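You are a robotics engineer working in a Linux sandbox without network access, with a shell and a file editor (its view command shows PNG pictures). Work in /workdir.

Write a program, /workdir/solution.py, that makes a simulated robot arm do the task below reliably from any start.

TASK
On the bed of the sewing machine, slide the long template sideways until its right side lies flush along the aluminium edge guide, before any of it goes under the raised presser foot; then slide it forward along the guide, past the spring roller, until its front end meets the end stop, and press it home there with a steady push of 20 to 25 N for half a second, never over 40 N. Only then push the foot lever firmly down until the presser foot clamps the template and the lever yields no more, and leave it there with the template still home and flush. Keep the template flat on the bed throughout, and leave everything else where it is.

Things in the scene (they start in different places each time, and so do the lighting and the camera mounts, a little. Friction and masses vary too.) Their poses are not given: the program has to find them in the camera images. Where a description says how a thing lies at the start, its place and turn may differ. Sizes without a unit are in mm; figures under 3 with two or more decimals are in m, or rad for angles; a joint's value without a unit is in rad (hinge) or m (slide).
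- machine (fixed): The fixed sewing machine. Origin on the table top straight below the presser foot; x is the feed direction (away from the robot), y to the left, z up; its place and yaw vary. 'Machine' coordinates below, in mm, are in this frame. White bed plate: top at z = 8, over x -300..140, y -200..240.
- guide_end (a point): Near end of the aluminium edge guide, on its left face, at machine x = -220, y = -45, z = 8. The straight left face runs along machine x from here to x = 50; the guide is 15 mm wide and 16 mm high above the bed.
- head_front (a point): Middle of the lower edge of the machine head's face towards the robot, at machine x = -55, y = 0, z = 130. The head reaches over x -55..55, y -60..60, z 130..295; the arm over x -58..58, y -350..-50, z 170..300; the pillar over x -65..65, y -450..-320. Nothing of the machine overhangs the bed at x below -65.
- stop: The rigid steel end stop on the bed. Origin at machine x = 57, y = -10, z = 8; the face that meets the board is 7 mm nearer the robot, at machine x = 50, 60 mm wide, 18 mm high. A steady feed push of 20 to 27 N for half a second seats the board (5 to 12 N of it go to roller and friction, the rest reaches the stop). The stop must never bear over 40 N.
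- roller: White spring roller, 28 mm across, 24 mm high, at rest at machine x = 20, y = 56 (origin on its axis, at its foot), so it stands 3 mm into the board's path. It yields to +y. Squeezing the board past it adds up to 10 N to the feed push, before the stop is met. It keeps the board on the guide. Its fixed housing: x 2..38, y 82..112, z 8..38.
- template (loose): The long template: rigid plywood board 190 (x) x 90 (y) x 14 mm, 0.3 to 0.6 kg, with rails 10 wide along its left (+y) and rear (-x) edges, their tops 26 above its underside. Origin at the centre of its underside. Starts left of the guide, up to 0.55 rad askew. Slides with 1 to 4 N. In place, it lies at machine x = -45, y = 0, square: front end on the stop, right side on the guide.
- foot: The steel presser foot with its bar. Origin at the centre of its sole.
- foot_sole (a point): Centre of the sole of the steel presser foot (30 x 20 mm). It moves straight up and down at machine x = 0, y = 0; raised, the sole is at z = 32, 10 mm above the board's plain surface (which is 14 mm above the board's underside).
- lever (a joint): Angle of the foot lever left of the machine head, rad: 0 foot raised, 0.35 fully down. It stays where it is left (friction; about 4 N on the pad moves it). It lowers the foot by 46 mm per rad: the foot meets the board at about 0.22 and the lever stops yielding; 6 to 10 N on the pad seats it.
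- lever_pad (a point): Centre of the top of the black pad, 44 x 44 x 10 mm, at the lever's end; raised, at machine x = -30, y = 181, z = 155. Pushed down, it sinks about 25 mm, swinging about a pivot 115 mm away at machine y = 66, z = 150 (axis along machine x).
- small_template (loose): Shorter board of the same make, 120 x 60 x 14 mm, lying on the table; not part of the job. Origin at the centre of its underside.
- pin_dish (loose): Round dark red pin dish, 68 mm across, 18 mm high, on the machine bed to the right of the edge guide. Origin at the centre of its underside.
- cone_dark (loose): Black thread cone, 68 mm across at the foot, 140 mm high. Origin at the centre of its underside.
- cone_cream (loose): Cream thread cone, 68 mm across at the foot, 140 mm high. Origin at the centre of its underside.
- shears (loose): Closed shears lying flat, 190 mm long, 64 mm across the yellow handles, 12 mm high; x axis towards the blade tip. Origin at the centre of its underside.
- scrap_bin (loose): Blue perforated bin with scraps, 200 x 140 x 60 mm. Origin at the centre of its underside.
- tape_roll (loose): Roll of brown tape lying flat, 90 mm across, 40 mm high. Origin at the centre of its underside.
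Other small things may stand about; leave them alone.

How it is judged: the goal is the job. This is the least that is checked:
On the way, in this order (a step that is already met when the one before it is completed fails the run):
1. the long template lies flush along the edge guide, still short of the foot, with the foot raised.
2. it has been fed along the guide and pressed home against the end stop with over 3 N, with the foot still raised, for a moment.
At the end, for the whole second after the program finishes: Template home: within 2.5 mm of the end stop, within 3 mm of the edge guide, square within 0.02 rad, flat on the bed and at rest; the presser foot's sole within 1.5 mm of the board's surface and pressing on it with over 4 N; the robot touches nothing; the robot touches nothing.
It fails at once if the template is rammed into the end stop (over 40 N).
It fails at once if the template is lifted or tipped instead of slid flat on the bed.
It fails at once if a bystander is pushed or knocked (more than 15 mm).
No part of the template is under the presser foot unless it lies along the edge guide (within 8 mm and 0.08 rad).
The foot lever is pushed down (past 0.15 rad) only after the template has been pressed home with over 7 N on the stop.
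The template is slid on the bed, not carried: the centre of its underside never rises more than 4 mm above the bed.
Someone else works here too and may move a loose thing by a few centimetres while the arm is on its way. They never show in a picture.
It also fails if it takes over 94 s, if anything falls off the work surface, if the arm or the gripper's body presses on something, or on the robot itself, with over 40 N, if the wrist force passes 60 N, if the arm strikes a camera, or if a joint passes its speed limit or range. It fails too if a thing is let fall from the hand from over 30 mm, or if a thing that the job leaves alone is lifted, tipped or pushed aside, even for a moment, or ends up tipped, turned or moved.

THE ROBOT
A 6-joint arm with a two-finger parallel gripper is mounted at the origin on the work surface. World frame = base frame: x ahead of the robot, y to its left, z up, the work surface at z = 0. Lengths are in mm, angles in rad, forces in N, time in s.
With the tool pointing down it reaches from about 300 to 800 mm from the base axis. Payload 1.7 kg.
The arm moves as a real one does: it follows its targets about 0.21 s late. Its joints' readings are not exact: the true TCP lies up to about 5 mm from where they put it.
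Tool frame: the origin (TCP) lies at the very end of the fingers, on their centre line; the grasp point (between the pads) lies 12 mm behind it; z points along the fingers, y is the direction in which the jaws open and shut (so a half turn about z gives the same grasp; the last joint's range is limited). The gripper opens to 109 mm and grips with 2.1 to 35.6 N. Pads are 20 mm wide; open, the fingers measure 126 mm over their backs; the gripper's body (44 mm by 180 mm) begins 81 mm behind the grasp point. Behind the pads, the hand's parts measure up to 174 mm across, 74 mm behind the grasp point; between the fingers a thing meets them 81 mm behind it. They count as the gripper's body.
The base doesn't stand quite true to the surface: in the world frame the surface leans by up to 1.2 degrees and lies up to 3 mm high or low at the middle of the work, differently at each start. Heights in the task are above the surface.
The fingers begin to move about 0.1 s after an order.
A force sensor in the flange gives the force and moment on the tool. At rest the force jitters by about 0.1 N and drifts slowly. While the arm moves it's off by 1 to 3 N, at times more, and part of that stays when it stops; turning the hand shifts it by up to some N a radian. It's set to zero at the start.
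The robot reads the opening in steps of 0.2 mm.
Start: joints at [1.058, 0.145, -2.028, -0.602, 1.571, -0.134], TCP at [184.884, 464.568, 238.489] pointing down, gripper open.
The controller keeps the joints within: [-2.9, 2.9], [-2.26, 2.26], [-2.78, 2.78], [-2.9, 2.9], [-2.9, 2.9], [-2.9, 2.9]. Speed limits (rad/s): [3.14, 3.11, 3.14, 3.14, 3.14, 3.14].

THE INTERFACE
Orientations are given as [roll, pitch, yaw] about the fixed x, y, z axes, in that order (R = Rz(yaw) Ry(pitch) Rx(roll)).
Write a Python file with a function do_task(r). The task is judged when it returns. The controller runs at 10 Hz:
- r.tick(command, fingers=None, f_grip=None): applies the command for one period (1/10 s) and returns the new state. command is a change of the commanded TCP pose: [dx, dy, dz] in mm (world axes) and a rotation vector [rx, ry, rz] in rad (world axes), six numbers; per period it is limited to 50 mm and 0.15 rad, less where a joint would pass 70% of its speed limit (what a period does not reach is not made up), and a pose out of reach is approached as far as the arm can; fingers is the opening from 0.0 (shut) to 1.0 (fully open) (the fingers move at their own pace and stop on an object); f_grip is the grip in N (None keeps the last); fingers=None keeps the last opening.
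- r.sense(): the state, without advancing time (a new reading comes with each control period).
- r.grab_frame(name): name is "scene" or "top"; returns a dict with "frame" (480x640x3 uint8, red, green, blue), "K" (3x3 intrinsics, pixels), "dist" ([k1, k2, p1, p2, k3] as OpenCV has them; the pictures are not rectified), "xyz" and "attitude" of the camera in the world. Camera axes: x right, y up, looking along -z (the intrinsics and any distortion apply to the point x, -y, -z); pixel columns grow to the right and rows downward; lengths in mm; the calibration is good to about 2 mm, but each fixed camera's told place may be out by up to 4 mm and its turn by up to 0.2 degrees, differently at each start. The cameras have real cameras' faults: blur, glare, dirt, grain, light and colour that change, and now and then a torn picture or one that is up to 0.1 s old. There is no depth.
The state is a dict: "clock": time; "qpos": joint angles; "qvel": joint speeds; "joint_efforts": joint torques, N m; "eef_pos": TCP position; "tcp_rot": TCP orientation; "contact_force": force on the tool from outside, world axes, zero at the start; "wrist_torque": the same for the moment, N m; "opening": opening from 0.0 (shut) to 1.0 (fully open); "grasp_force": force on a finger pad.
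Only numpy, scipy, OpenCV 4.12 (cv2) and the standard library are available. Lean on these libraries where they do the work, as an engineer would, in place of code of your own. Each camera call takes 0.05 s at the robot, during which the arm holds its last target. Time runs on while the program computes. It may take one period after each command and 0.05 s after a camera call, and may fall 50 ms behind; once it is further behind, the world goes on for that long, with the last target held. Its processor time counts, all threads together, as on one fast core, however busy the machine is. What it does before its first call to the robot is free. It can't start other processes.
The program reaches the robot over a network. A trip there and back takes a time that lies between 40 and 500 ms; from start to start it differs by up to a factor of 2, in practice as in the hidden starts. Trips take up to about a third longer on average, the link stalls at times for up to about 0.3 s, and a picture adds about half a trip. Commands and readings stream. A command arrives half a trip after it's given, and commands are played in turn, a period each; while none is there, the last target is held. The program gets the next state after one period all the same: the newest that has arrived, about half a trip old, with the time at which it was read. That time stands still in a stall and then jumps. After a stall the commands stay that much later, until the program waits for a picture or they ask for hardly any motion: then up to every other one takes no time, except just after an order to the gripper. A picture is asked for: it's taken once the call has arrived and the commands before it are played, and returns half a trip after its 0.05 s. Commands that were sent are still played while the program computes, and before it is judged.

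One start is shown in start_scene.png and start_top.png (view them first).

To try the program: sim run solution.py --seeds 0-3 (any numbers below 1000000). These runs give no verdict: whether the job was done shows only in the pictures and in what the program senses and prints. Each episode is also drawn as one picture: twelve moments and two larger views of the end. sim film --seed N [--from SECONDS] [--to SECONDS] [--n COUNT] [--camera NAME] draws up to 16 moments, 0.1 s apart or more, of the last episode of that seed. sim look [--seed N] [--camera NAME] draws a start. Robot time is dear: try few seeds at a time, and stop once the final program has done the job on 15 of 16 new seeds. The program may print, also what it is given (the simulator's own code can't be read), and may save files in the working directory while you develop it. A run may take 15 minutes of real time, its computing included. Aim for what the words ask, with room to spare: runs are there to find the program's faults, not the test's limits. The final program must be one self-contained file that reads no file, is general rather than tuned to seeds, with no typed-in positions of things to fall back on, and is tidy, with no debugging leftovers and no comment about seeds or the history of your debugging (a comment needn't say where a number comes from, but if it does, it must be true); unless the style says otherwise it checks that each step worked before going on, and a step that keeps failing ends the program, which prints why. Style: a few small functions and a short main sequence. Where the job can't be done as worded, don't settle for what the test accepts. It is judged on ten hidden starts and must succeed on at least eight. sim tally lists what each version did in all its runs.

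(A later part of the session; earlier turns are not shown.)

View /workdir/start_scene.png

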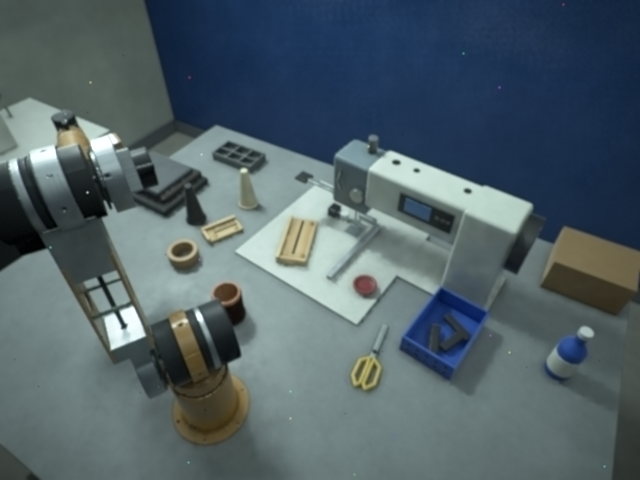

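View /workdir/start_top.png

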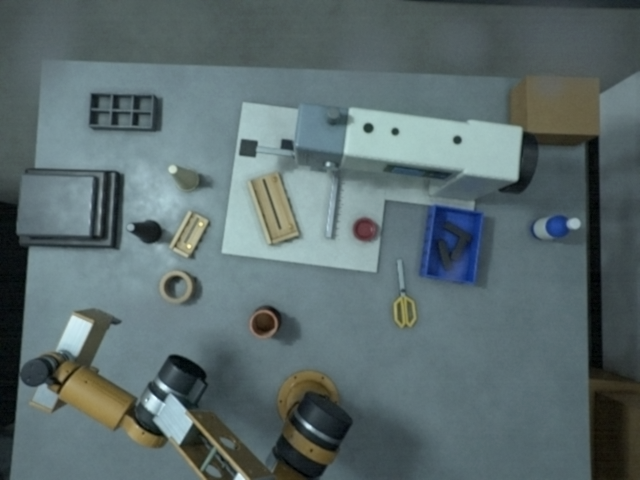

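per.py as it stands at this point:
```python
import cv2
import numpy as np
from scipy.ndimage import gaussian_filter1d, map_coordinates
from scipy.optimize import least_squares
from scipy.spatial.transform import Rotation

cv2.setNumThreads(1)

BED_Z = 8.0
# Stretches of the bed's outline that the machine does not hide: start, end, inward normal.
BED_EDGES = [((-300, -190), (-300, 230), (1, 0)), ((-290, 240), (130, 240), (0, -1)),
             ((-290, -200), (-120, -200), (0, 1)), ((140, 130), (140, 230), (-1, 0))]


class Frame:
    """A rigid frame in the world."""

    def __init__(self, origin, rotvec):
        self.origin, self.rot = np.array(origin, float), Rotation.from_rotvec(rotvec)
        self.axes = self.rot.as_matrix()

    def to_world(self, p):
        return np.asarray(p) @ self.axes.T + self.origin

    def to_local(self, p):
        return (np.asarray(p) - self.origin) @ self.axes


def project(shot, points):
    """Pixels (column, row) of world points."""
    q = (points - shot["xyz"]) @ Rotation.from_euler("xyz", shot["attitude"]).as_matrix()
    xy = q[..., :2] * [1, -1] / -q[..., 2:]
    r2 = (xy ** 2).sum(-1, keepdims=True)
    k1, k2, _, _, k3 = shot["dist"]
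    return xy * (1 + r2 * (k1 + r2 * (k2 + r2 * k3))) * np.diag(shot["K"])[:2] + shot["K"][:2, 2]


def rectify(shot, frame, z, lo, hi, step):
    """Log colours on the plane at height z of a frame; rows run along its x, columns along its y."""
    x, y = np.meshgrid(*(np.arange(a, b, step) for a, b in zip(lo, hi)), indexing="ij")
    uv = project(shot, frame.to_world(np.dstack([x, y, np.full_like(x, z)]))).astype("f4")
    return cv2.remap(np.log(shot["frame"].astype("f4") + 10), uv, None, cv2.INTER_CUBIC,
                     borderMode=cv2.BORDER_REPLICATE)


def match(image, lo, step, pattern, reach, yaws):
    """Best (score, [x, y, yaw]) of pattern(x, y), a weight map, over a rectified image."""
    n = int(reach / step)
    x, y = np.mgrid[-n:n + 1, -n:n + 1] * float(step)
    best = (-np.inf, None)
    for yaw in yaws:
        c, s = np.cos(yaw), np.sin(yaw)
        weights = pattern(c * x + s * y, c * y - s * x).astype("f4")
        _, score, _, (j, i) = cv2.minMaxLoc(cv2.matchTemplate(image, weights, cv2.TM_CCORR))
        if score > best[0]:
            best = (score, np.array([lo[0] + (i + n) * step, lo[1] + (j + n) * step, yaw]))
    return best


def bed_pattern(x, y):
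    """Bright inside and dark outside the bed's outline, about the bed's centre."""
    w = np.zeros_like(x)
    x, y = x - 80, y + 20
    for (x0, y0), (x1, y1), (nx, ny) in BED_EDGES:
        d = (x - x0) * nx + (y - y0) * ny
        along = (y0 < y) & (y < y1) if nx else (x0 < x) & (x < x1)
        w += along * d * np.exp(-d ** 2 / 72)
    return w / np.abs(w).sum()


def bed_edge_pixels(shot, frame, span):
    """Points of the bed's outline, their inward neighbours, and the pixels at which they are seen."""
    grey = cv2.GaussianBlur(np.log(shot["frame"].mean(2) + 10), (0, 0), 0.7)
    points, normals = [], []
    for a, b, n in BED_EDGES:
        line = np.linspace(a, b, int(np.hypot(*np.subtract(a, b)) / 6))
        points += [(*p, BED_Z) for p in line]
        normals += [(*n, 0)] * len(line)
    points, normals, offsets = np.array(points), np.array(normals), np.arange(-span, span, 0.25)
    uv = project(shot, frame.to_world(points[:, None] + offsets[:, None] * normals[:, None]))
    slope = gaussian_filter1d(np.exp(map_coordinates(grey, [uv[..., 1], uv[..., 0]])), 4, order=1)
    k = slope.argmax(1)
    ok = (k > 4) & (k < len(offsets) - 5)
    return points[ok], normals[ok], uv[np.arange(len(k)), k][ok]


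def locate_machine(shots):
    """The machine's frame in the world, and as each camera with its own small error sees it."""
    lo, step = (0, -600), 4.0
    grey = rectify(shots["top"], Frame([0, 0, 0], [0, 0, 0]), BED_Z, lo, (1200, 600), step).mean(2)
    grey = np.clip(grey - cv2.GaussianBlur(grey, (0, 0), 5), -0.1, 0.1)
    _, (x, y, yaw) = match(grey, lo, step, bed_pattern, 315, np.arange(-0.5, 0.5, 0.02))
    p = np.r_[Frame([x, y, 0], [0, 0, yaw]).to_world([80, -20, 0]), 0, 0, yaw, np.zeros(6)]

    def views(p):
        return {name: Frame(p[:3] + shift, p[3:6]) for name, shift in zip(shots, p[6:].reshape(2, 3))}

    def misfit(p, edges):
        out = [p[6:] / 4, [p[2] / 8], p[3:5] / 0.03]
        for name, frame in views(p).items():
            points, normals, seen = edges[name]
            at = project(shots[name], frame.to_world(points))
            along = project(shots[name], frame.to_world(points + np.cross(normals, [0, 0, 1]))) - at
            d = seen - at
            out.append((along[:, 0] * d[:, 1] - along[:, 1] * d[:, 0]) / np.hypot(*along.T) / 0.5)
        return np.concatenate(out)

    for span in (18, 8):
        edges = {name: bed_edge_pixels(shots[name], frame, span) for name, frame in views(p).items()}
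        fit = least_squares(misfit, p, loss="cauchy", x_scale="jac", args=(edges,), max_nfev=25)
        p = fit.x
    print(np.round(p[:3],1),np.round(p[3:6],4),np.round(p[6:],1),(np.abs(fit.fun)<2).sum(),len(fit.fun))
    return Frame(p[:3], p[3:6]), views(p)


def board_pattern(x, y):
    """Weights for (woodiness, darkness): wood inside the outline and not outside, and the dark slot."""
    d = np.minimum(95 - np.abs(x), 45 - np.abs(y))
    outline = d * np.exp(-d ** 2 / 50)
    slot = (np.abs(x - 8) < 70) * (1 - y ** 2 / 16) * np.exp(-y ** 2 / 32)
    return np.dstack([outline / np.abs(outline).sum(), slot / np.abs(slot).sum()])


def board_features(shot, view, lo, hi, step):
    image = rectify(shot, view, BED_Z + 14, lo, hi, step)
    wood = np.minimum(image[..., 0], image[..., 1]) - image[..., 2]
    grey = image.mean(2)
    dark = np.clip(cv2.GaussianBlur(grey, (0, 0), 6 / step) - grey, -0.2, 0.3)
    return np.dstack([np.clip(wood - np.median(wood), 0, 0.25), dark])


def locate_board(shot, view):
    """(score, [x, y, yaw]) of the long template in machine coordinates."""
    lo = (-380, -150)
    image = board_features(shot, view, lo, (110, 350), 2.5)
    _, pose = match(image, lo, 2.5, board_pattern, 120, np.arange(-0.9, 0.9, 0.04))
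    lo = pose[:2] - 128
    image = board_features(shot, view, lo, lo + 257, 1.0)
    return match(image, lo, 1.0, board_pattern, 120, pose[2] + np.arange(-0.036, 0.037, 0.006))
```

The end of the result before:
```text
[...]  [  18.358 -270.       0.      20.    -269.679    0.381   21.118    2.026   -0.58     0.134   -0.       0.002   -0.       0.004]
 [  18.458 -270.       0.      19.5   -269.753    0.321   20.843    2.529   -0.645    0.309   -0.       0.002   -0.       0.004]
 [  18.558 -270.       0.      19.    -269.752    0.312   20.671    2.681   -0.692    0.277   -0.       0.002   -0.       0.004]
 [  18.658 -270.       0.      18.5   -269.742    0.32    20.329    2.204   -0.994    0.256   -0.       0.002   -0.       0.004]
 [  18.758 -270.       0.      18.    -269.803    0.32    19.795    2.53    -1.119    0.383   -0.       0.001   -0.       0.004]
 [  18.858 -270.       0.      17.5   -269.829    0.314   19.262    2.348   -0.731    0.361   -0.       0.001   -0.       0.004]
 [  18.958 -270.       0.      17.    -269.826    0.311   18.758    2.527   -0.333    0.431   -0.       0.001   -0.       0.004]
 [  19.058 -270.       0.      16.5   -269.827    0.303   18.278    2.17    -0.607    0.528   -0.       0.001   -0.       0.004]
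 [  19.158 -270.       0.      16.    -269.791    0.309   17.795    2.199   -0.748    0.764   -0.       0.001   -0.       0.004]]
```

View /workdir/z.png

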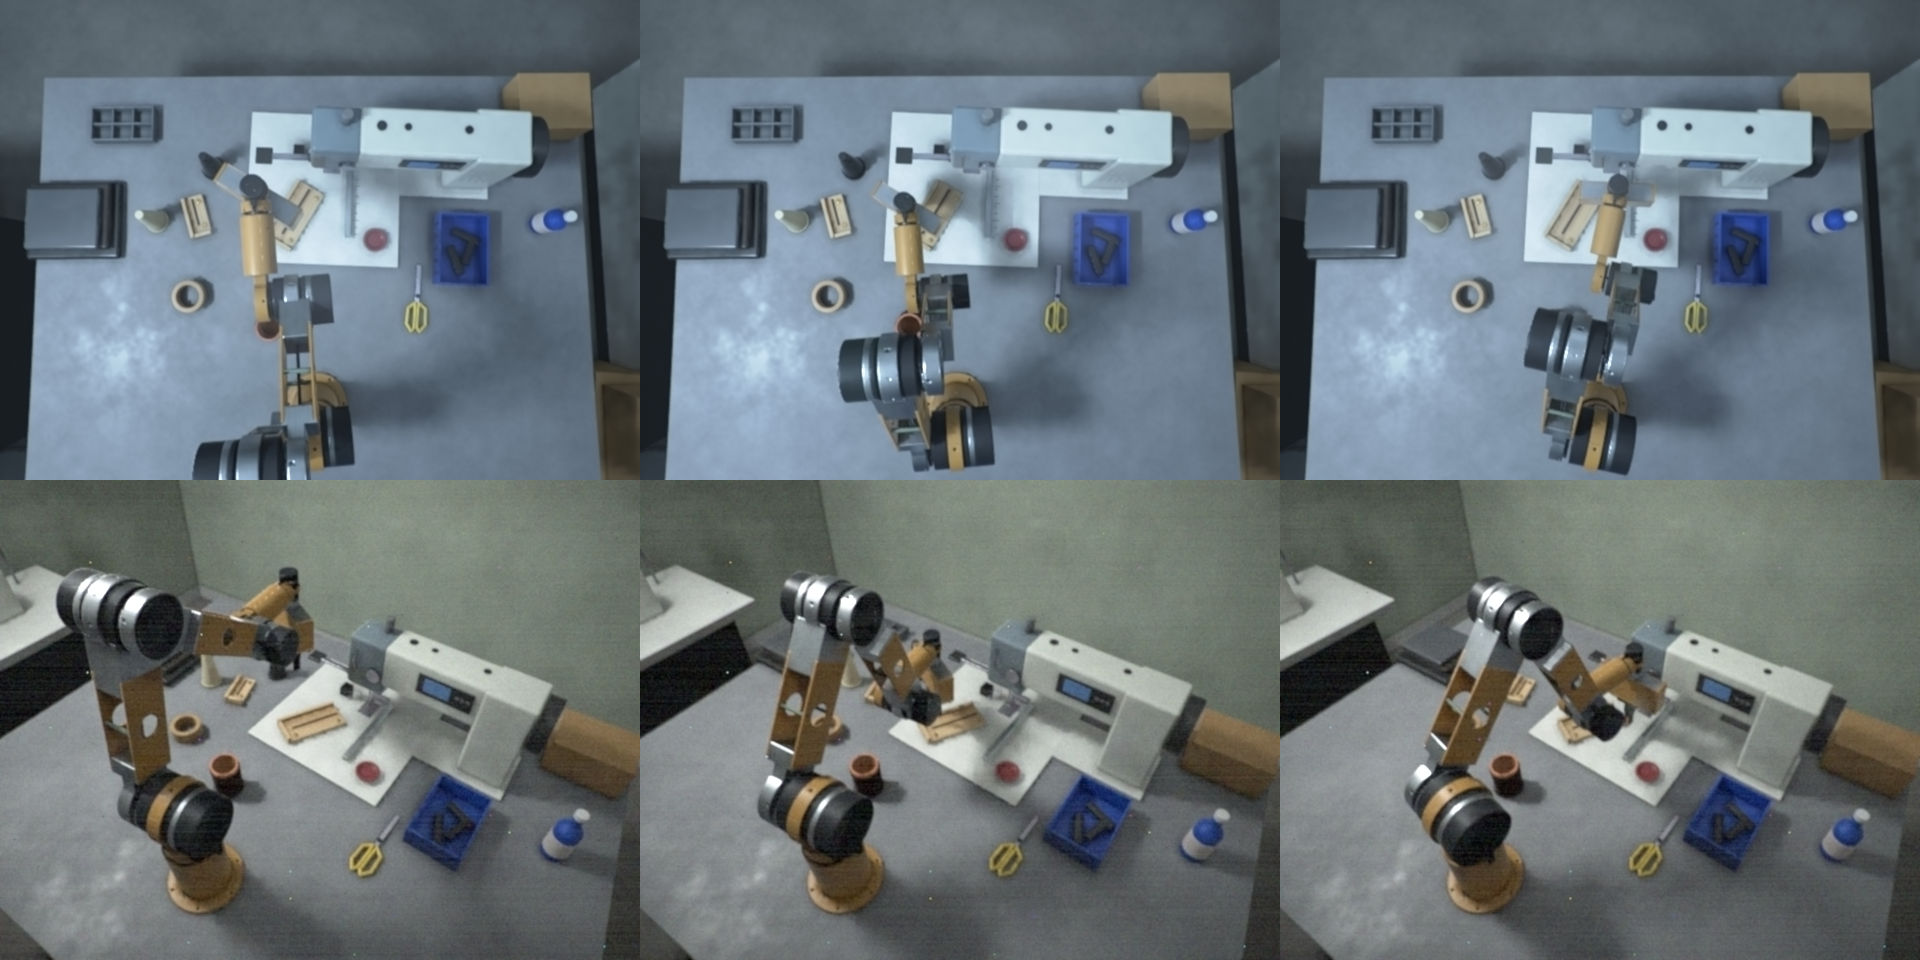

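```bash
cd /workdir; python3 - <<'E'
s=open('per.py').read()
s=s[:s.index('def locate_board')]
s=s.replace('''    print(np.round(p[:3],1),np.round(p[3:6],4),np.round(p[6:],1),(np.abs(fit.fun)<2).sum(),len(fit.fun))
''','''    if np.sum(np.abs(fit.fun) < 2) < 250:
        raise Failure("the bed's outline is not seen clearly")
''').replace('''class Frame:''','''class Failure(Exception):
    """A step did not work."""


class Frame:''').replace("(np.abs(x - 8) < 70)","(np.abs(x - 10) < 75)")
s+='''def locate_board(r, views):
    """[x, y, yaw] of the long template in machine coordinates, from both cameras together."""
    shots = {name: r.grab_frame(name) for name in views}

    def search(lo, hi, step, yaws):
        image = sum(board_features(shots[name], view, lo, hi, step) for name, view in views.items())
        return match(image, lo, step, board_pattern, 120, yaws)

    _, pose = search((-380, -150), (110, 350), 2.5, np.arange(-0.9, 0.9, 0.04))
    score, pose = search(pose[:2] - 128, pose[:2] + 129, 1.0, pose[2] + np.arange(-0.036, 0.037, 0.006))
    print("board", round(score, 3), pose.round(3))
    if score < 0.12:
        raise Failure("the template is not seen clearly")
    return pose


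class Arm:
    """The hand, pointing down at the bed; positions and forces are in machine coordinates."""

    def __init__(self, r, machine):
        self.r, self.machine, self.state = r, machine, r.sense()
        self.target = machine.to_local(self.state["eef_pos"])
        self.rot = Rotation.from_euler("xyz", self.state["tcp_rot"])
        self.bias = np.zeros(3)
        self.step(self.target)

    def step(self, target, rot=None, **grip):
        rot = self.rot if rot is None else rot
        clock = self.state["clock"]
        command = np.r_[self.machine.axes @ (target - self.target), (rot * self.rot.inv()).as_rotvec()]
        self.state = self.r.tick(command, **grip)
        self.target, self.rot = np.array(target, float), rot
        self.fresh = self.state["clock"] > clock
        self.pos = self.machine.to_local(self.state["eef_pos"])
        self.force = self.state["contact_force"] @ self.machine.axes - self.bias

    def wait(self, periods, **grip):
        """Holds still; returns the mean force."""
        forces = []
        for _ in range(periods):
            self.step(self.target, **grip)
            forces.append(self.force)
        return np.mean(forces, 0)

    def tare(self):
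        self.wait(5)
        self.bias = self.bias + self.wait(3)

    def path(self, goal, yaw, speed):
        """Poses, one per period, of a smooth straight move."""
        start, rot = self.target, self.rot
        turn = (self.machine.rot * Rotation.from_euler("xyz", [np.pi, 0, yaw]) * rot.inv()).as_rotvec()
        n = int(max(4, 15 * np.linalg.norm(goal - start) / speed, 15 * np.linalg.norm(turn)))
        for u in (1 - np.cos(np.pi * np.arange(1, n + 1) / n)) / 2:
            yield start + u * (goal - start), Rotation.from_rotvec(u * turn) * rot

    def move(self, goal, yaw=0.0, speed=200, **grip):
        for target, rot in self.path(goal, yaw, speed):
            self.step(target, rot, **grip)

    def creep(self, direction, speed, force, travel):
        """Advances until something pushes back with the given force; returns where the hand then is."""
        start = self.target
        while (self.target - start) @ direction < travel:
            self.step(self.target + direction * speed * 0.1 * self.fresh)
            if -self.force @ direction > force:
                return self.pos
        raise Failure("nothing was met")

    def press(self, direction, force, gain, speed, travel):
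        start, held = self.target, 0
        while (self.target - start) @ direction < travel:
            lack = force + self.force @ direction
            held = held + self.fresh if lack < 1 else 0
            if held > 8:
                return
            self.step(self.target + direction * np.clip(gain * lack, 0, speed) * 0.1 * self.fresh * (lack > 0.5))
        raise Failure("nothing was met")


X, Y, Z = np.eye(3)


def do_task(r):
    machine, views = locate_machine({name: r.grab_frame(name) for name in ("top", "scene")})
    board = locate_board(r, views)
    arm = Arm(r, machine)
    for i in range(3):
        g = Frame([*board[:2], 0], [0, 0, board[2]]).to_world([-55, 40, 0])
        if i == 0:
            arm.move(g + 200 * Z, board[2], 300, fingers=0.45, f_grip=15)
        arm.move(g + 100 * Z, board[2]); arm.wait(3)
        old, board = board, locate_board(r, views)
        if np.abs((old - board) * [1, 1, 100]).max() < 5: break
    arm.move(g + 36 * Z, board[2], 100); arm.tare()
    print("touch", arm.state["clock"])
    p = arm.creep(-Z, 3, 3, 26)
    arm.step(np.r_[arm.target[:2], p[2] + 3]); arm.wait(4)
    print(p, arm.state["clock"])
    dz = p[2] - 22
    arm.tare()
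    arm.wait(10, fingers=0); print("grip", arm.state["opening"] * 109, arm.force)
    sag = 0
    for t, rot in arm.path(np.r_[-200, 52, arm.target[2]], 0, 50):
        sag += np.clip(0.02 * (arm.force[2] - 3), -0.15, 0.3) * arm.fresh
        arm.step(t + sag * Z, rot)
    arm.wait(4); print("slid", arm.state["clock"], sag)
    arm.wait(5, fingers=0.35)
    arm.move(np.r_[-150, 52, 26 + dz], speed=80); arm.move(np.r_[-150, 38, 26 + dz], speed=40); arm.tare()
    p = arm.creep(-Y, 4, 7, 30); arm.wait(5); print("guide", p, arm.force, arm.state["clock"])
    arm.move(arm.target + 10 * Y); arm.move(arm.target + 130 * Z); arm.wait(3, fingers=0)
    board = locate_board(r, views)
    dy = p[1] + arm.state["opening"] * 0 + 0.35 * 109 / 2 - 45
    rear = board[0] - 95 - 10
    arm.move(np.r_[rear - 16, 10 + dy, 60]); arm.move(np.r_[rear - 16, 10 + dy, 15 + dz], speed=60); arm.tare()
    print("feed", arm.state["clock"], dy, dz)
    arm.move(np.r_[-162, dy - 2, 15 + dz], speed=30)
    arm.press(X, 22.5, 0.1, 2, 25); print("home", arm.pos, arm.force, arm.state["clock"])
    arm.move(arm.target - 12 * X, speed=30); arm.wait(4); print(arm.wait(3))
    arm.move(np.r_[-170, 0, 100]); arm.move(np.r_[-150, 180, 200]); arm.wait(3)
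    locate_board(r, views)
    arm.move(np.r_[-30, 181 + dy, 190]); arm.move(np.r_[-30, 181 + dy, 165 + dz], speed=60); arm.tare()
    print("lever", arm.state["clock"])
    arm.move(np.r_[-30, 180 + dy, 138 + dz], speed=15)
    p = arm.creep(-Z, 1.5, 8, 20); arm.wait(8); print("down", p, arm.force, arm.state["clock"])
    arm.move(arm.target + 50 * Z, speed=80); arm.wait(3)
    locate_board(r, views)
'''
open('solution.py','w').write(s)
E
cat > dev.sh <<'E'
#!/bin/bash
# wraps solution.py with a logger
cat solution.py > dev.py
cat >> dev.py <<'P'

import pickle as _pk
_log=[]; _pics=[]; _step=Arm.step; _task=do_task
def _s(self,*a,**k):
    _step(self,*a,**k)
    _log.append(np.r_[self.state['clock'],self.target,self.pos,self.force,self.state['opening']*109,self.state['grasp_force']])
Arm.step=_s
class _R:
    def __init__(s,r): s.r=r; s.tick=r.tick; s.sense=r.sense
    def grab_frame(s,n):
        f=s.r.grab_frame(n); _pics.append((n,f)); return f
def do_task(r):
    try: _task(_R(r))
    finally:
        name='%d'%abs(_pics[0][1]['xyz'][0]*1000); print('log',name)
        _pk.dump((np.array(_log),_pics),open('/workdir/logs/%s.pkl'%name,'wb'))
P
mkdir -p logs; sim run dev.py --seeds $1
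E
chmod +x dev.sh; ./dev.sh 5
cat > show.py <<'E'
import pickle,numpy as np,sys
L,P=pickle.load(open('logs/%s.pkl'%sys.argv[1],'rb'))
a,b=float(sys.argv[2]),float(sys.argv[3]); k=int(sys.argv[4]) if len(sys.argv)>4 else 1
for l in L[(L[:,0]>=a)&(L[:,0]<=b)][::k]: print('%.1f | %.1f %.1f %.1f | %.1f %.1f %.1f | %.1f %.1f %.1f | %.1f %.0f'%tuple(l[:12]))
E
python3 -c "import matplotlib"
```

```text
seed 5: ran (63.07 s, 0.77 s of it while the program computed)
  peaks (forces smoothed over 0.04 s; joint_speed as a share of its limit): {'wrist_N': 29.06, 'joint_speed': 0.28}
  printed:
    board 0.388 [-163.5  102.5   -0.5]
    board 0.278 [-164.   102.5   -0.5]
    touch 6.525
    [-192.3129192   164.55543443   22.96154159] 11.825
    grip 9.779738922596067 [ 1.24403699 -0.28299805  1.55252301]
    slid 17.3167 0.13797400636828588
    guide [-150.01487033   28.57204158   27.18286773] [-1.99555815 10.71416911  2.12719808] 23.625
    board 0.236 [-1.485e+02 -1.000e+00  2.000e-03]
    feed 28.6333 2.6470415838976464 0.9615415868522703
    home [-147.17282973    1.09748881   15.78718978] [-23.2883176    0.35329001  17.44363374] 43.8333
    [ 0.36208093  0.11909313 -0.6849829 ]
    board 0.208 [-4.75e+01 -1.00e+00  2.00e-03]
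    lever 50.25
    down [-29.56535384 182.85026489 131.13047722] [-7.03858698 -4.09882135 10.27424079] 60.15
    board 0.257 [-4.85e+01 -1.00e+00  2.00e-03]
    log 352168
seed 5 drawn, picture: /workdir/pics/film_24_5.png
1 run
Traceback (most recent call last):
  File "<string>", line 1, in <module>
    import matplotlib
ModuleNotFoundError: No module named 'matplotlib'
```

View /workdir/pics/film_24_5.png

```bash
cd /workdir; python3 show.py 352168 11.5 18; echo; python3 show.py 352168 22.5 24.3; echo;  python3 show.py 352168 28.5 44.6 2; echo; python3 show.py 352168 50 60.5 2
```

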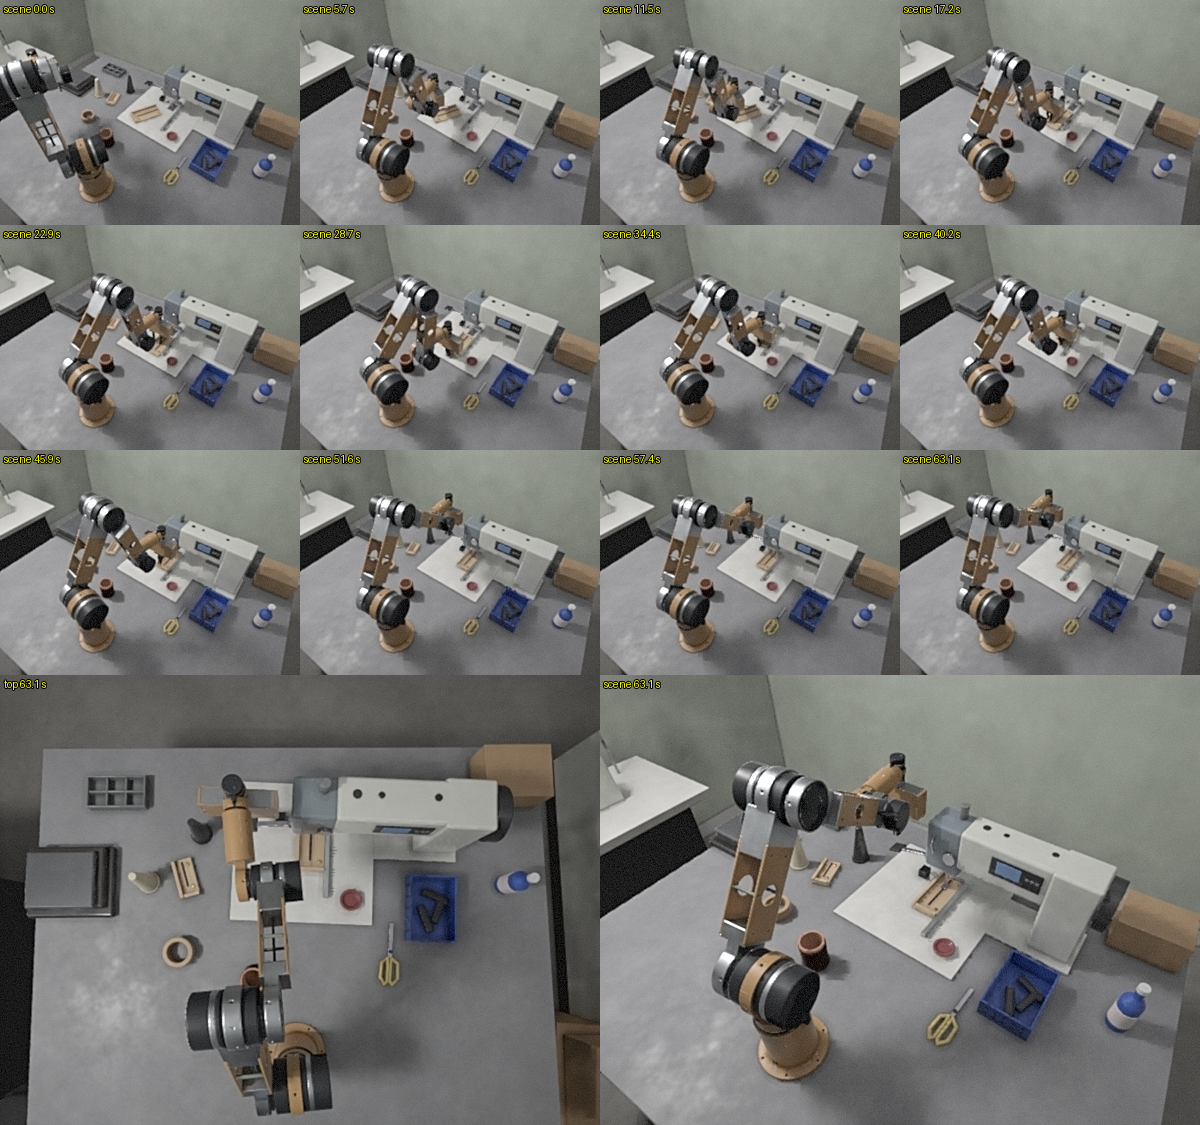

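```text
11.5 | -192.6 164.0 26.0 | -192.1 164.6 23.0 | -2.3 0.0 6.3 | 49.1 3
11.6 | -192.6 164.0 26.0 | -192.0 164.6 23.2 | 0.5 0.1 0.4 | 49.1 0
11.7 | -192.6 164.0 26.0 | -192.2 164.6 24.1 | -0.3 -0.2 -0.2 | 49.1 0
11.8 | -192.6 164.0 26.0 | -192.0 164.6 25.4 | -0.6 -0.5 -0.0 | 49.1 0
11.9 | -192.6 164.0 26.0 | -191.9 164.6 26.1 | -0.0 -0.2 -0.4 | 49.1 0
12.0 | -192.6 164.0 26.0 | -191.9 164.6 26.4 | -0.2 -0.2 -0.3 | 49.1 0
12.1 | -192.6 164.0 26.0 | -191.9 164.6 26.5 | 0.0 -0.3 -0.4 | 49.1 0
12.2 | -192.6 164.0 26.0 | -191.9 164.6 26.6 | 0.1 -0.2 -0.4 | 49.1 0
12.3 | -192.6 164.0 26.0 | -191.9 164.6 26.6 | -0.2 -0.3 -0.5 | 49.1 0
12.4 | -192.6 164.0 26.0 | -191.9 164.6 26.7 | 0.0 -0.2 -0.5 | 49.1 0
12.5 | -192.6 164.0 26.0 | -191.9 164.6 26.7 | 0.0 -0.4 -0.7 | 49.1 0
12.6 | -192.6 164.0 26.0 | -192.0 164.6 26.6 | -0.1 -0.4 -0.4 | 49.1 0
12.7 | -192.6 164.0 26.0 | -191.9 164.6 26.7 | -0.0 -0.1 0.2 | 49.1 0
12.8 | -192.6 164.0 26.0 | -191.9 164.6 26.7 | -0.1 0.0 -0.2 | 44.7 0
12.9 | -192.6 164.0 26.0 | -192.0 164.6 26.6 | -0.1 0.1 0.3 | 30.8 0
13.0 | -192.6 164.0 26.0 | -191.9 164.6 26.7 | -0.2 -0.3 -0.2 | 15.2 1
13.1 | -192.6 164.0 26.0 | -192.0 164.6 26.6 | -0.4 0.2 -0.1 | 9.8 15
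13.2 | -192.6 164.0 26.0 | -191.9 164.6 26.7 | -0.3 0.1 0.3 | 9.8 15
13.3 | -192.6 164.0 26.0 | -192.0 164.6 26.6 | 1.1 -0.1 1.3 | 9.8 15
13.4 | -192.6 164.0 26.0 | -192.0 164.6 26.6 | 1.0 0.1 1.5 | 9.8 15
13.5 | -192.6 164.0 26.0 | -192.0 164.6 26.6 | 0.9 0.1 1.7 | 9.8 15
13.6 | -192.6 164.0 26.0 | -192.1 164.6 26.7 | 1.2 -0.3 1.6 | 9.8 15
13.7 | -192.6 163.7 25.9 | -192.3 164.5 26.7 | 1.3 -0.3 1.3 | 9.8 15
13.8 | -192.7 163.0 25.9 | -192.3 164.5 26.6 | 1.3 -0.1 1.5 | 9.8 15
13.9 | -192.7 161.7 25.9 | -192.4 164.5 26.6 | 0.7 1.6 3.4 | 9.8 15
14.0 | -192.9 160.0 25.9 | -192.4 164.1 26.6 | -0.3 2.5 6.7 | 9.8 15
14.1 | -193.0 157.7 26.0 | -192.6 163.1 26.6 | -0.9 3.2 7.7 | 9.8 15
14.2 | -193.2 155.1 26.0 | -192.7 161.6 26.6 | -0.2 4.1 9.3 | 9.8 15
14.3 | -193.4 152.0 26.2 | -193.0 159.7 26.6 | 0.0 3.5 9.1 | 9.8 15
14.4 | -193.6 148.5 26.3 | -193.3 157.3 26.6 | 0.6 3.4 9.1 | 9.8 15
14.5 | -193.9 144.6 26.4 | -193.5 154.4 26.5 | -0.4 3.7 8.8 | 9.8 15
14.6 | -194.1 140.5 26.5 | -193.9 151.1 26.5 | 0.4 3.6 8.1 | 9.8 15
14.7 | -194.4 136.0 26.6 | -194.3 147.3 26.5 | 0.2 4.0 8.1 | 9.8 15
14.8 | -194.8 131.2 26.7 | -194.7 143.3 26.5 | -0.4 2.9 7.3 | 9.8 15
14.9 | -195.1 126.3 26.8 | -195.1 138.9 26.4 | 0.2 2.4 6.4 | 9.8 15
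15.0 | -195.4 121.2 26.9 | -195.5 134.3 26.4 | 0.1 3.9 6.2 | 9.8 15
15.1 | -195.8 116.0 27.0 | -195.9 129.8 26.4 | -0.7 3.1 5.3 | 9.8 15
15.2 | -196.1 110.6 27.0 | -196.4 124.4 26.3 | -1.4 2.5 5.3 | 9.8 15
15.3 | -196.5 105.3 27.0 | -196.5 122.7 26.3 | -1.3 3.1 4.7 | 9.8 15
15.4 | -196.8 100.0 27.1 | -197.3 114.0 26.2 | 0.4 3.0 4.3 | 9.8 15
15.5 | -197.2 94.8 27.1 | -197.6 109.2 26.2 | -1.0 2.9 1.5 | 9.8 15
15.6 | -197.5 89.7 27.1 | -197.8 105.0 26.2 | -0.6 2.5 -0.1 | 9.8 15
15.7 | -197.8 84.7 27.0 | -198.2 99.7 26.1 | -0.2 1.9 0.3 | 9.8 15
15.8 | -198.1 80.0 27.0 | -198.6 94.6 26.1 | -0.0 1.4 0.7 | 9.8 15
15.9 | -198.4 75.5 26.9 | -198.9 89.6 26.1 | -1.3 1.9 0.9 | 9.8 15
16.0 | -198.7 71.3 26.9 | -199.2 85.1 26.0 | -0.5 1.8 0.9 | 9.8 15
16.1 | -199.0 67.5 26.8 | -199.5 80.4 26.0 | -0.3 1.7 1.1 | 9.8 15
16.2 | -199.2 64.0 26.8 | -199.8 75.6 26.0 | -0.5 1.2 -1.9 | 9.8 15
16.3 | -199.4 60.9 26.7 | -199.7 71.4 26.2 | -0.4 1.3 -1.6 | 9.8 15
16.4 | -199.6 58.2 26.6 | -199.7 67.6 26.3 | 0.1 1.3 -1.8 | 9.8 15
16.5 | -199.7 56.0 26.5 | -199.6 64.2 26.5 | -0.6 1.5 -1.9 | 9.8 15
16.6 | -199.8 54.3 26.4 | -199.5 61.2 26.8 | -0.7 1.8 -2.3 | 9.8 15
16.7 | -199.9 53.0 26.3 | -199.6 58.6 26.9 | -0.5 1.5 -2.3 | 9.8 15
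16.8 | -200.0 52.3 26.2 | -199.6 56.5 27.0 | -1.3 1.0 -1.9 | 9.8 15
16.9 | -200.0 52.0 26.1 | -199.6 54.9 27.1 | -0.7 1.2 -2.2 | 9.8 15
17.0 | -200.0 52.0 26.1 | -199.6 53.6 27.1 | -1.0 1.5 -1.6 | 9.8 15
17.1 | -200.0 52.0 26.1 | -199.5 52.9 27.2 | -0.5 1.0 -2.0 | 9.8 15
17.2 | -200.0 52.0 26.1 | -199.5 52.6 27.3 | -0.7 1.5 -2.4 | 9.8 15
17.3 | -200.0 52.0 26.1 | -199.4 52.5 27.3 | -0.9 1.6 -2.4 | 9.8 15
17.4 | -200.0 52.0 26.1 | -199.4 52.4 27.3 | -0.8 1.6 -2.6 | 9.8 15
17.5 | -200.0 52.0 26.1 | -199.3 52.4 27.4 | -0.9 1.2 0.3 | 10.4 0
17.6 | -200.0 52.0 26.1 | -199.0 52.4 27.7 | -0.6 1.3 -0.1 | 22.0 0
17.7 | -200.0 52.0 26.1 | -199.0 52.3 27.7 | -0.7 1.3 0.1 | 35.1 0
17.8 | -200.0 52.0 26.1 | -199.0 52.3 27.7 | -0.9 1.4 0.1 | 37.8 0
17.9 | -198.5 52.0 26.1 | -199.0 52.3 27.7 | -0.6 1.3 -0.0 | 38.2 0

22.5 | -150.0 28.0 27.0 | -150.0 29.5 27.2 | -0.5 0.0 -0.5 | 38.2 0
22.6 | -150.0 27.6 27.0 | -150.0 29.1 27.2 | -0.5 0.1 -0.7 | 38.2 0
22.7 | -150.0 27.2 27.0 | -150.0 28.8 27.2 | -0.8 0.9 -0.3 | 38.2 1
22.8 | -150.0 26.8 27.0 | -150.0 28.7 27.2 | -0.6 3.4 -0.7 | 38.2 2
22.9 | -150.0 26.4 27.0 | -150.0 28.6 27.2 | -0.6 5.4 -0.9 | 38.2 3
23.0 | -150.0 26.0 27.0 | -150.0 28.6 27.2 | -0.8 6.7 -0.8 | 38.2 4
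23.1 | -150.0 25.6 27.0 | -150.0 28.6 27.2 | -1.2 7.9 -0.9 | 38.3 4
23.2 | -150.0 25.6 27.0 | -150.0 28.5 27.2 | -1.5 9.0 0.4 | 38.3 5
23.3 | -150.0 25.6 27.0 | -150.0 28.6 27.1 | -2.4 10.2 2.6 | 38.3 5
23.4 | -150.0 25.6 27.0 | -150.0 28.5 27.1 | -2.3 10.5 2.3 | 38.3 6
23.5 | -150.0 25.6 27.0 | -150.0 28.5 27.1 | -2.2 10.8 2.4 | 38.3 6
23.6 | -150.0 25.6 27.0 | -150.0 28.5 27.1 | -2.0 10.7 2.1 | 38.3 6
23.7 | -150.0 27.1 27.0 | -150.0 28.5 27.1 | -2.3 10.5 2.2 | 38.3 6
23.8 | -150.0 30.6 27.0 | -150.0 28.5 27.1 | -2.3 11.0 2.4 | 38.3 6
23.9 | -150.0 34.1 27.0 | -150.0 28.6 27.1 | -2.1 10.7 2.2 | 38.3 6
24.0 | -150.0 35.6 27.0 | -150.0 28.6 27.1 | -3.3 5.2 3.2 | 38.3 3
24.1 | -150.0 35.6 30.9 | -150.0 29.0 27.2 | -0.6 -2.0 -0.2 | 38.2 0
24.2 | -150.0 35.6 42.2 | -150.0 31.4 27.2 | -1.0 -1.0 -0.5 | 38.2 0

28.5 | -269.5 12.6 16.0 | -269.3 12.8 16.5 | -0.9 -1.3 0.1 | 0.5 0
28.7 | -269.4 12.6 16.0 | -269.3 12.9 16.4 | -0.3 -0.2 0.1 | 0.5 0
28.9 | -268.7 12.6 16.0 | -269.1 12.8 16.5 | -0.4 -0.1 0.2 | 0.5 0
29.1 | -267.2 12.4 16.0 | -268.1 12.6 16.8 | -0.1 -0.1 -0.4 | 0.5 0
29.3 | -265.1 12.2 16.0 | -266.6 12.4 16.8 | -0.3 0.2 0.1 | 0.5 0
29.5 | -262.3 11.8 16.0 | -265.7 12.2 15.5 | 0.3 -0.3 -0.6 | 0.5 0
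29.7 | -258.9 11.5 16.0 | -263.3 11.9 15.4 | -0.9 -0.6 -0.0 | 0.5 0
29.9 | -254.8 11.0 16.0 | -259.5 11.8 16.2 | -0.3 -0.7 -0.2 | 0.5 0
30.1 | -250.3 10.5 16.0 | -255.6 11.5 16.3 | -0.2 0.2 -0.4 | 0.5 0
30.3 | -245.3 9.9 16.0 | -251.1 11.0 16.4 | -0.1 0.4 0.1 | 0.5 0
30.5 | -239.9 9.3 16.0 | -246.6 10.7 16.2 | -1.2 1.2 0.1 | 0.5 1
30.7 | -234.1 8.7 16.0 | -241.1 10.1 16.2 | -0.8 1.8 -0.4 | 0.5 1
30.9 | -228.1 8.0 16.0 | -235.3 9.4 16.3 | -1.7 0.6 -1.0 | 0.5 1
31.1 | -222.0 7.3 16.0 | -229.3 8.7 16.3 | -1.9 0.9 -0.2 | 0.5 1
31.3 | -215.8 6.6 16.0 | -223.2 8.0 16.4 | -0.6 0.9 -0.2 | 0.5 1
31.5 | -209.5 6.0 16.0 | -216.9 7.3 16.5 | -1.1 0.2 0.2 | 0.5 1
31.7 | -203.4 5.3 16.0 | -210.7 6.6 16.9 | -0.8 0.4 -1.6 | 0.5 0
31.9 | -197.4 4.6 16.0 | -204.0 5.7 17.6 | -0.6 1.0 -1.2 | 0.5 0
32.1 | -191.6 4.0 16.0 | -197.7 5.0 18.1 | -1.7 0.1 0.3 | 0.5 1
32.3 | -186.2 3.3 16.0 | -192.4 4.4 17.0 | -1.0 1.0 0.9 | 0.5 1
32.5 | -181.2 2.8 16.0 | -187.3 3.9 16.4 | -1.3 0.9 1.1 | 0.5 1
32.7 | -176.7 2.3 16.0 | -183.0 3.7 16.2 | -6.2 3.3 4.1 | 0.5 3
32.9 | -172.6 1.8 16.0 | -178.3 3.4 16.0 | -4.9 3.5 2.3 | 0.5 2
33.1 | -169.2 1.5 16.0 | -174.2 2.9 15.8 | -3.5 2.4 1.1 | 0.5 2
33.3 | -166.4 1.1 16.0 | -170.8 2.6 15.7 | -4.2 4.0 1.1 | 0.5 2
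33.5 | -164.3 0.9 16.0 | -167.9 2.3 15.6 | -4.5 3.7 0.8 | 0.5 2
33.7 | -162.8 0.7 16.0 | -165.6 2.0 15.6 | -4.2 3.5 1.0 | 0.5 2
33.9 | -162.1 0.7 16.0 | -164.0 1.8 15.6 | -3.7 3.5 0.7 | 0.5 2
34.1 | -161.8 0.6 16.0 | -163.2 1.8 15.6 | -3.8 4.2 1.0 | 0.5 2
34.3 | -161.4 0.6 16.0 | -162.8 1.7 15.6 | -4.2 4.2 1.0 | 0.5 2
34.5 | -161.1 0.6 16.0 | -162.4 1.6 15.6 | -4.0 3.8 0.7 | 0.5 2
34.7 | -160.7 0.6 16.0 | -162.0 1.6 15.6 | -4.0 4.0 0.5 | 0.5 2
34.9 | -160.3 0.6 16.0 | -161.7 1.5 15.5 | -4.0 3.9 0.5 | 0.5 2
35.1 | -160.0 0.6 16.0 | -161.3 1.5 15.6 | -3.5 2.7 -1.1 | 0.5 2
35.3 | -159.6 0.6 16.0 | -160.4 1.3 15.8 | -2.8 1.2 -2.6 | 0.5 1
35.5 | -159.2 0.6 16.0 | -159.6 1.2 16.3 | -2.8 1.9 -2.3 | 0.5 1
35.7 | -158.8 0.6 16.0 | -159.3 1.2 16.3 | -3.1 2.3 -1.8 | 0.5 1
35.9 | -158.4 0.6 16.0 | -158.7 1.1 16.5 | -3.0 1.9 -2.3 | 0.5 1
36.1 | -158.0 0.6 16.0 | -158.3 0.9 16.4 | -2.5 2.1 -2.1 | 0.5 1
36.3 | -157.6 0.6 16.0 | -158.0 0.9 16.3 | -2.6 2.4 -1.8 | 0.5 1
36.5 | -157.2 0.6 16.0 | -157.7 0.9 16.3 | -2.9 2.2 -2.0 | 0.5 1
36.7 | -156.8 0.6 16.0 | -157.2 0.8 16.4 | -2.5 1.0 -1.9 | 0.5 1
36.9 | -156.4 0.6 16.0 | -156.7 0.8 16.5 | -2.5 0.4 -2.1 | 0.5 1
37.1 | -156.0 0.6 16.0 | -156.3 0.8 16.4 | -2.8 0.1 -2.6 | 0.5 1
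37.2 | -155.7 0.6 16.0 | -156.2 0.9 16.4 | -2.7 0.1 -2.3 | 0.5 1
37.5 | -155.5 0.6 16.0 | -155.7 0.9 16.4 | -2.6 -0.3 -2.0 | 0.5 1
37.7 | -155.1 0.6 16.0 | -155.5 0.9 16.4 | -2.6 -0.6 -2.2 | 0.5 1
37.9 | -154.7 0.6 16.0 | -155.1 0.9 16.4 | -2.4 -0.3 -2.3 | 0.5 1
38.1 | -154.3 0.6 16.0 | -154.7 0.9 16.4 | -2.6 -0.3 -2.0 | 0.5 1
38.3 | -153.9 0.6 16.0 | -154.3 1.0 16.4 | -2.4 -0.6 -2.3 | 0.5 1
38.5 | -153.5 0.6 16.0 | -153.9 1.0 16.4 | -2.6 -0.6 -2.4 | 0.5 1
38.7 | -153.1 0.6 16.0 | -153.5 1.0 16.4 | -2.7 -0.9 -2.5 | 0.5 1
38.9 | -152.7 0.6 16.0 | -153.1 1.0 16.4 | -2.5 -0.7 -2.1 | 0.5 1
39.1 | -152.3 0.6 16.0 | -152.7 1.0 16.4 | -2.5 -0.7 -2.0 | 0.5 1
39.3 | -151.9 0.6 16.0 | -152.3 1.0 16.4 | -2.6 -0.4 -2.0 | 0.5 1
39.5 | -151.5 0.6 16.0 | -151.9 1.0 16.4 | -2.4 -0.6 -2.2 | 0.5 1
39.7 | -151.1 0.6 16.0 | -151.5 1.1 16.4 | -2.6 -0.5 -1.9 | 0.5 1
39.9 | -150.7 0.6 16.0 | -151.1 1.1 16.4 | -2.5 -0.7 -1.8 | 0.5 1
40.1 | -150.3 0.6 16.0 | -150.7 1.1 16.4 | -2.4 -0.6 -2.1 | 0.5 1
40.3 | -149.9 0.6 16.0 | -150.3 1.1 16.4 | -2.7 -0.6 -1.9 | 0.5 1
40.5 | -149.5 0.6 16.0 | -149.9 1.1 16.4 | -2.5 -0.8 -1.6 | 0.5 1
40.7 | -149.1 0.6 16.0 | -149.5 1.1 16.4 | -2.4 -0.4 -1.9 | 0.5 1
40.9 | -148.7 0.6 16.0 | -149.1 1.1 16.4 | -2.8 -0.7 -1.5 | 0.5 1
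41.1 | -148.3 0.6 16.0 | -148.7 1.1 16.4 | -2.4 -0.6 -1.5 | 0.5 1
41.3 | -147.9 0.6 16.0 | -148.3 1.1 16.4 | -2.4 -0.5 -1.7 | 0.5 1
41.5 | -147.5 0.6 16.0 | -147.9 1.1 16.4 | -2.2 -0.7 -1.6 | 0.5 1
41.7 | -147.1 0.6 16.0 | -147.5 1.1 16.4 | -2.4 -0.5 -1.9 | 0.5 1
41.9 | -146.7 0.6 16.0 | -147.2 1.1 16.3 | -3.1 -0.7 -1.5 | 0.5 1
42.1 | -146.3 0.6 16.0 | -147.3 1.1 16.0 | -5.3 -0.9 -1.3 | 0.5 2
42.3 | -146.0 0.6 16.0 | -147.2 1.1 15.9 | -9.7 -0.5 2.8 | 0.5 5
42.5 | -145.7 0.6 16.0 | -147.2 1.1 15.8 | -14.7 -0.1 7.9 | 0.5 7
42.7 | -145.6 0.6 16.0 | -147.2 1.1 15.8 | -18.8 0.0 12.5 | 0.5 9
42.9 | -145.6 0.6 16.0 | -147.2 1.1 15.8 | -21.4 -0.0 15.2 | 0.5 10
43.1 | -145.5 0.6 16.0 | -147.2 1.1 15.8 | -22.5 0.2 16.7 | 0.5 11
43.3 | -145.5 0.6 16.0 | -147.2 1.1 15.8 | -23.2 0.1 17.3 | 0.5 11
43.5 | -145.5 0.6 16.0 | -147.2 1.1 15.8 | -23.4 0.1 17.8 | 0.5 12
43.7 | -145.5 0.6 16.0 | -147.2 1.1 15.8 | -23.3 0.3 17.4 | 0.5 12
43.9 | -146.3 0.6 16.0 | -147.2 1.1 15.8 | -23.4 -0.0 17.8 | 0.5 12
44.1 | -151.5 0.6 16.0 | -147.2 1.1 15.8 | -23.3 0.3 17.5 | 0.5 12
44.3 | -156.7 0.6 16.0 | -147.3 1.2 15.8 | -1.6 -1.8 -0.1 | 0.5 1
44.5 | -157.5 0.6 16.0 | -153.2 2.2 14.3 | 0.2 -0.1 -0.4 | 0.5 0

50.0 | -30.0 183.6 166.0 | -29.7 184.1 166.7 | -0.2 -0.4 0.6 | 0.5 0
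50.2 | -30.0 183.6 166.0 | -29.8 184.0 166.5 | -0.2 -0.3 0.5 | 0.5 0
50.5 | -30.0 183.6 165.6 | -29.8 184.0 166.4 | 0.2 0.1 -0.3 | 0.5 0
50.6 | -30.0 183.6 164.5 | -29.8 184.0 166.1 | -0.0 0.1 0.1 | 0.5 0
50.9 | -30.0 183.5 162.8 | -29.8 184.0 165.2 | 0.3 -0.0 -0.4 | 0.5 0
51.0 | -30.0 183.4 160.5 | -29.8 184.0 163.6 | 0.3 -0.2 -0.6 | 0.5 0
51.2 | -30.0 183.3 157.8 | -29.8 184.0 161.4 | 0.1 -0.0 -0.3 | 0.5 0
51.5 | -30.0 183.2 154.8 | -29.8 183.6 158.8 | -0.3 0.6 -0.8 | 0.5 0
51.6 | -30.0 183.1 151.7 | -29.8 183.5 155.9 | 0.9 0.5 0.3 | 0.5 0
51.8 | -30.0 183.0 148.6 | -29.7 183.5 153.4 | -2.7 1.2 2.1 | 0.5 1
52.0 | -30.0 182.9 145.7 | -29.6 183.6 150.1 | -1.8 2.1 2.7 | 0.5 1
52.2 | -30.0 182.8 143.2 | -29.7 183.5 147.1 | -1.1 1.7 2.4 | 0.5 1
52.5 | -30.0 182.7 141.2 | -29.7 183.5 144.4 | -0.4 1.6 2.1 | 0.5 1
52.6 | -30.0 182.7 139.8 | -29.7 183.4 142.2 | -0.4 2.2 1.6 | 0.5 1
52.9 | -30.0 182.7 139.1 | -29.8 183.2 140.6 | -0.3 2.5 2.3 | 0.5 1
53.0 | -30.0 182.6 138.8 | -29.8 183.2 139.8 | -0.0 2.4 1.9 | 0.5 1
53.2 | -30.0 182.6 138.5 | -29.8 183.1 139.4 | 0.1 2.5 2.0 | 0.5 1
53.5 | -30.0 182.6 138.2 | -29.8 183.1 139.1 | 0.2 2.6 2.1 | 0.5 1
53.6 | -30.0 182.6 137.9 | -29.8 183.1 138.7 | 0.3 2.4 2.3 | 0.5 1
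53.9 | -30.0 182.6 137.6 | -29.8 183.0 138.4 | 0.2 2.3 2.6 | 0.5 1
54.0 | -30.0 182.6 137.3 | -29.8 183.0 138.1 | 0.6 1.9 2.5 | 0.5 1
54.2 | -30.0 182.6 137.0 | -29.8 183.0 137.8 | 0.2 1.9 2.6 | 0.5 1
54.5 | -30.0 182.6 136.7 | -29.8 183.0 137.5 | 0.3 1.7 2.6 | 0.5 1
54.6 | -30.0 182.6 136.4 | -29.8 182.9 137.2 | 0.0 1.2 2.6 | 0.5 1
54.8 | -30.0 182.6 136.1 | -29.8 182.9 136.9 | 0.0 1.2 2.6 | 0.5 1
55.0 | -30.0 182.6 136.0 | -29.8 182.9 136.6 | 0.3 1.0 2.4 | 0.5 1
55.2 | -30.0 182.6 135.7 | -29.8 182.9 136.4 | 0.2 0.9 2.5 | 0.5 1
55.5 | -30.0 182.6 135.4 | -29.8 182.9 136.1 | 0.2 0.5 2.5 | 0.5 1
55.6 | -30.0 182.6 135.1 | -29.8 182.8 135.9 | -0.2 -0.2 2.5 | 0.5 1
55.9 | -30.0 182.6 134.8 | -29.8 182.8 135.6 | -0.3 -0.4 2.4 | 0.5 1
56.0 | -30.0 182.6 134.5 | -29.8 182.8 135.3 | -0.0 -0.5 2.7 | 0.5 1
56.2 | -30.0 182.6 134.2 | -29.8 182.8 135.0 | -0.6 -1.3 2.5 | 0.5 1
56.5 | -30.0 182.6 133.9 | -29.8 182.8 134.7 | -0.4 -1.7 2.7 | 0.5 1
56.6 | -30.0 182.6 133.6 | -29.8 182.8 134.4 | -0.4 -2.0 2.8 | 0.5 1
56.9 | -30.0 182.6 133.3 | -29.8 182.8 134.1 | -0.4 -1.9 2.9 | 0.5 1
57.0 | -30.0 182.6 133.0 | -29.8 182.7 133.8 | -0.1 -1.8 2.5 | 0.5 1
57.2 | -30.0 182.6 132.7 | -29.8 182.7 133.5 | -0.2 -1.5 2.6 | 0.5 1
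57.5 | -30.0 182.6 132.4 | -29.7 182.8 133.2 | -0.1 -1.9 2.6 | 0.5 1
57.6 | -30.0 182.6 132.1 | -29.7 182.9 132.9 | 0.0 -2.0 2.8 | 0.5 1
57.9 | -30.0 182.6 131.8 | -29.7 182.9 132.6 | 0.4 -1.8 2.8 | 0.5 1
58.0 | -30.0 182.6 131.5 | -29.7 182.9 132.3 | 0.4 -1.8 2.8 | 0.5 1
58.2 | -30.0 182.6 131.2 | -29.7 182.9 132.0 | 0.3 -1.9 2.7 | 0.5 1
58.4 | -30.0 182.6 130.9 | -29.7 182.9 131.8 | 0.4 -1.4 2.7 | 0.5 1
58.6 | -30.0 182.6 130.6 | -29.7 182.9 131.4 | 0.1 -2.1 2.9 | 0.5 1
58.9 | -30.0 182.6 130.3 | -29.7 182.9 131.3 | -1.5 -2.5 4.6 | 0.5 2
59.0 | -30.0 182.6 130.0 | -29.6 182.8 131.3 | -3.0 -2.9 6.2 | 0.5 3
59.2 | -30.0 182.6 129.7 | -29.6 182.9 131.2 | -4.2 -3.3 7.9 | 0.5 4
59.5 | -30.0 182.6 129.5 | -29.5 182.8 131.1 | -5.9 -3.6 8.9 | 0.5 4
59.6 | -30.0 182.6 129.5 | -29.5 182.8 131.1 | -6.9 -4.2 10.5 | 0.5 5
59.9 | -30.0 182.6 129.5 | -29.5 182.9 131.1 | -6.9 -4.0 10.2 | 0.5 5
60.0 | -30.0 182.6 129.5 | -29.5 182.8 131.0 | -6.9 -4.0 10.4 | 0.5 5
60.2 | -30.0 182.6 131.0 | -29.5 182.8 131.1 | -7.1 -4.0 10.6 | 0.5 5
60.5 | -30.0 182.6 142.0 | -29.5 182.8 131.1 | -7.2 -4.0 10.4 | 0.5 5
```

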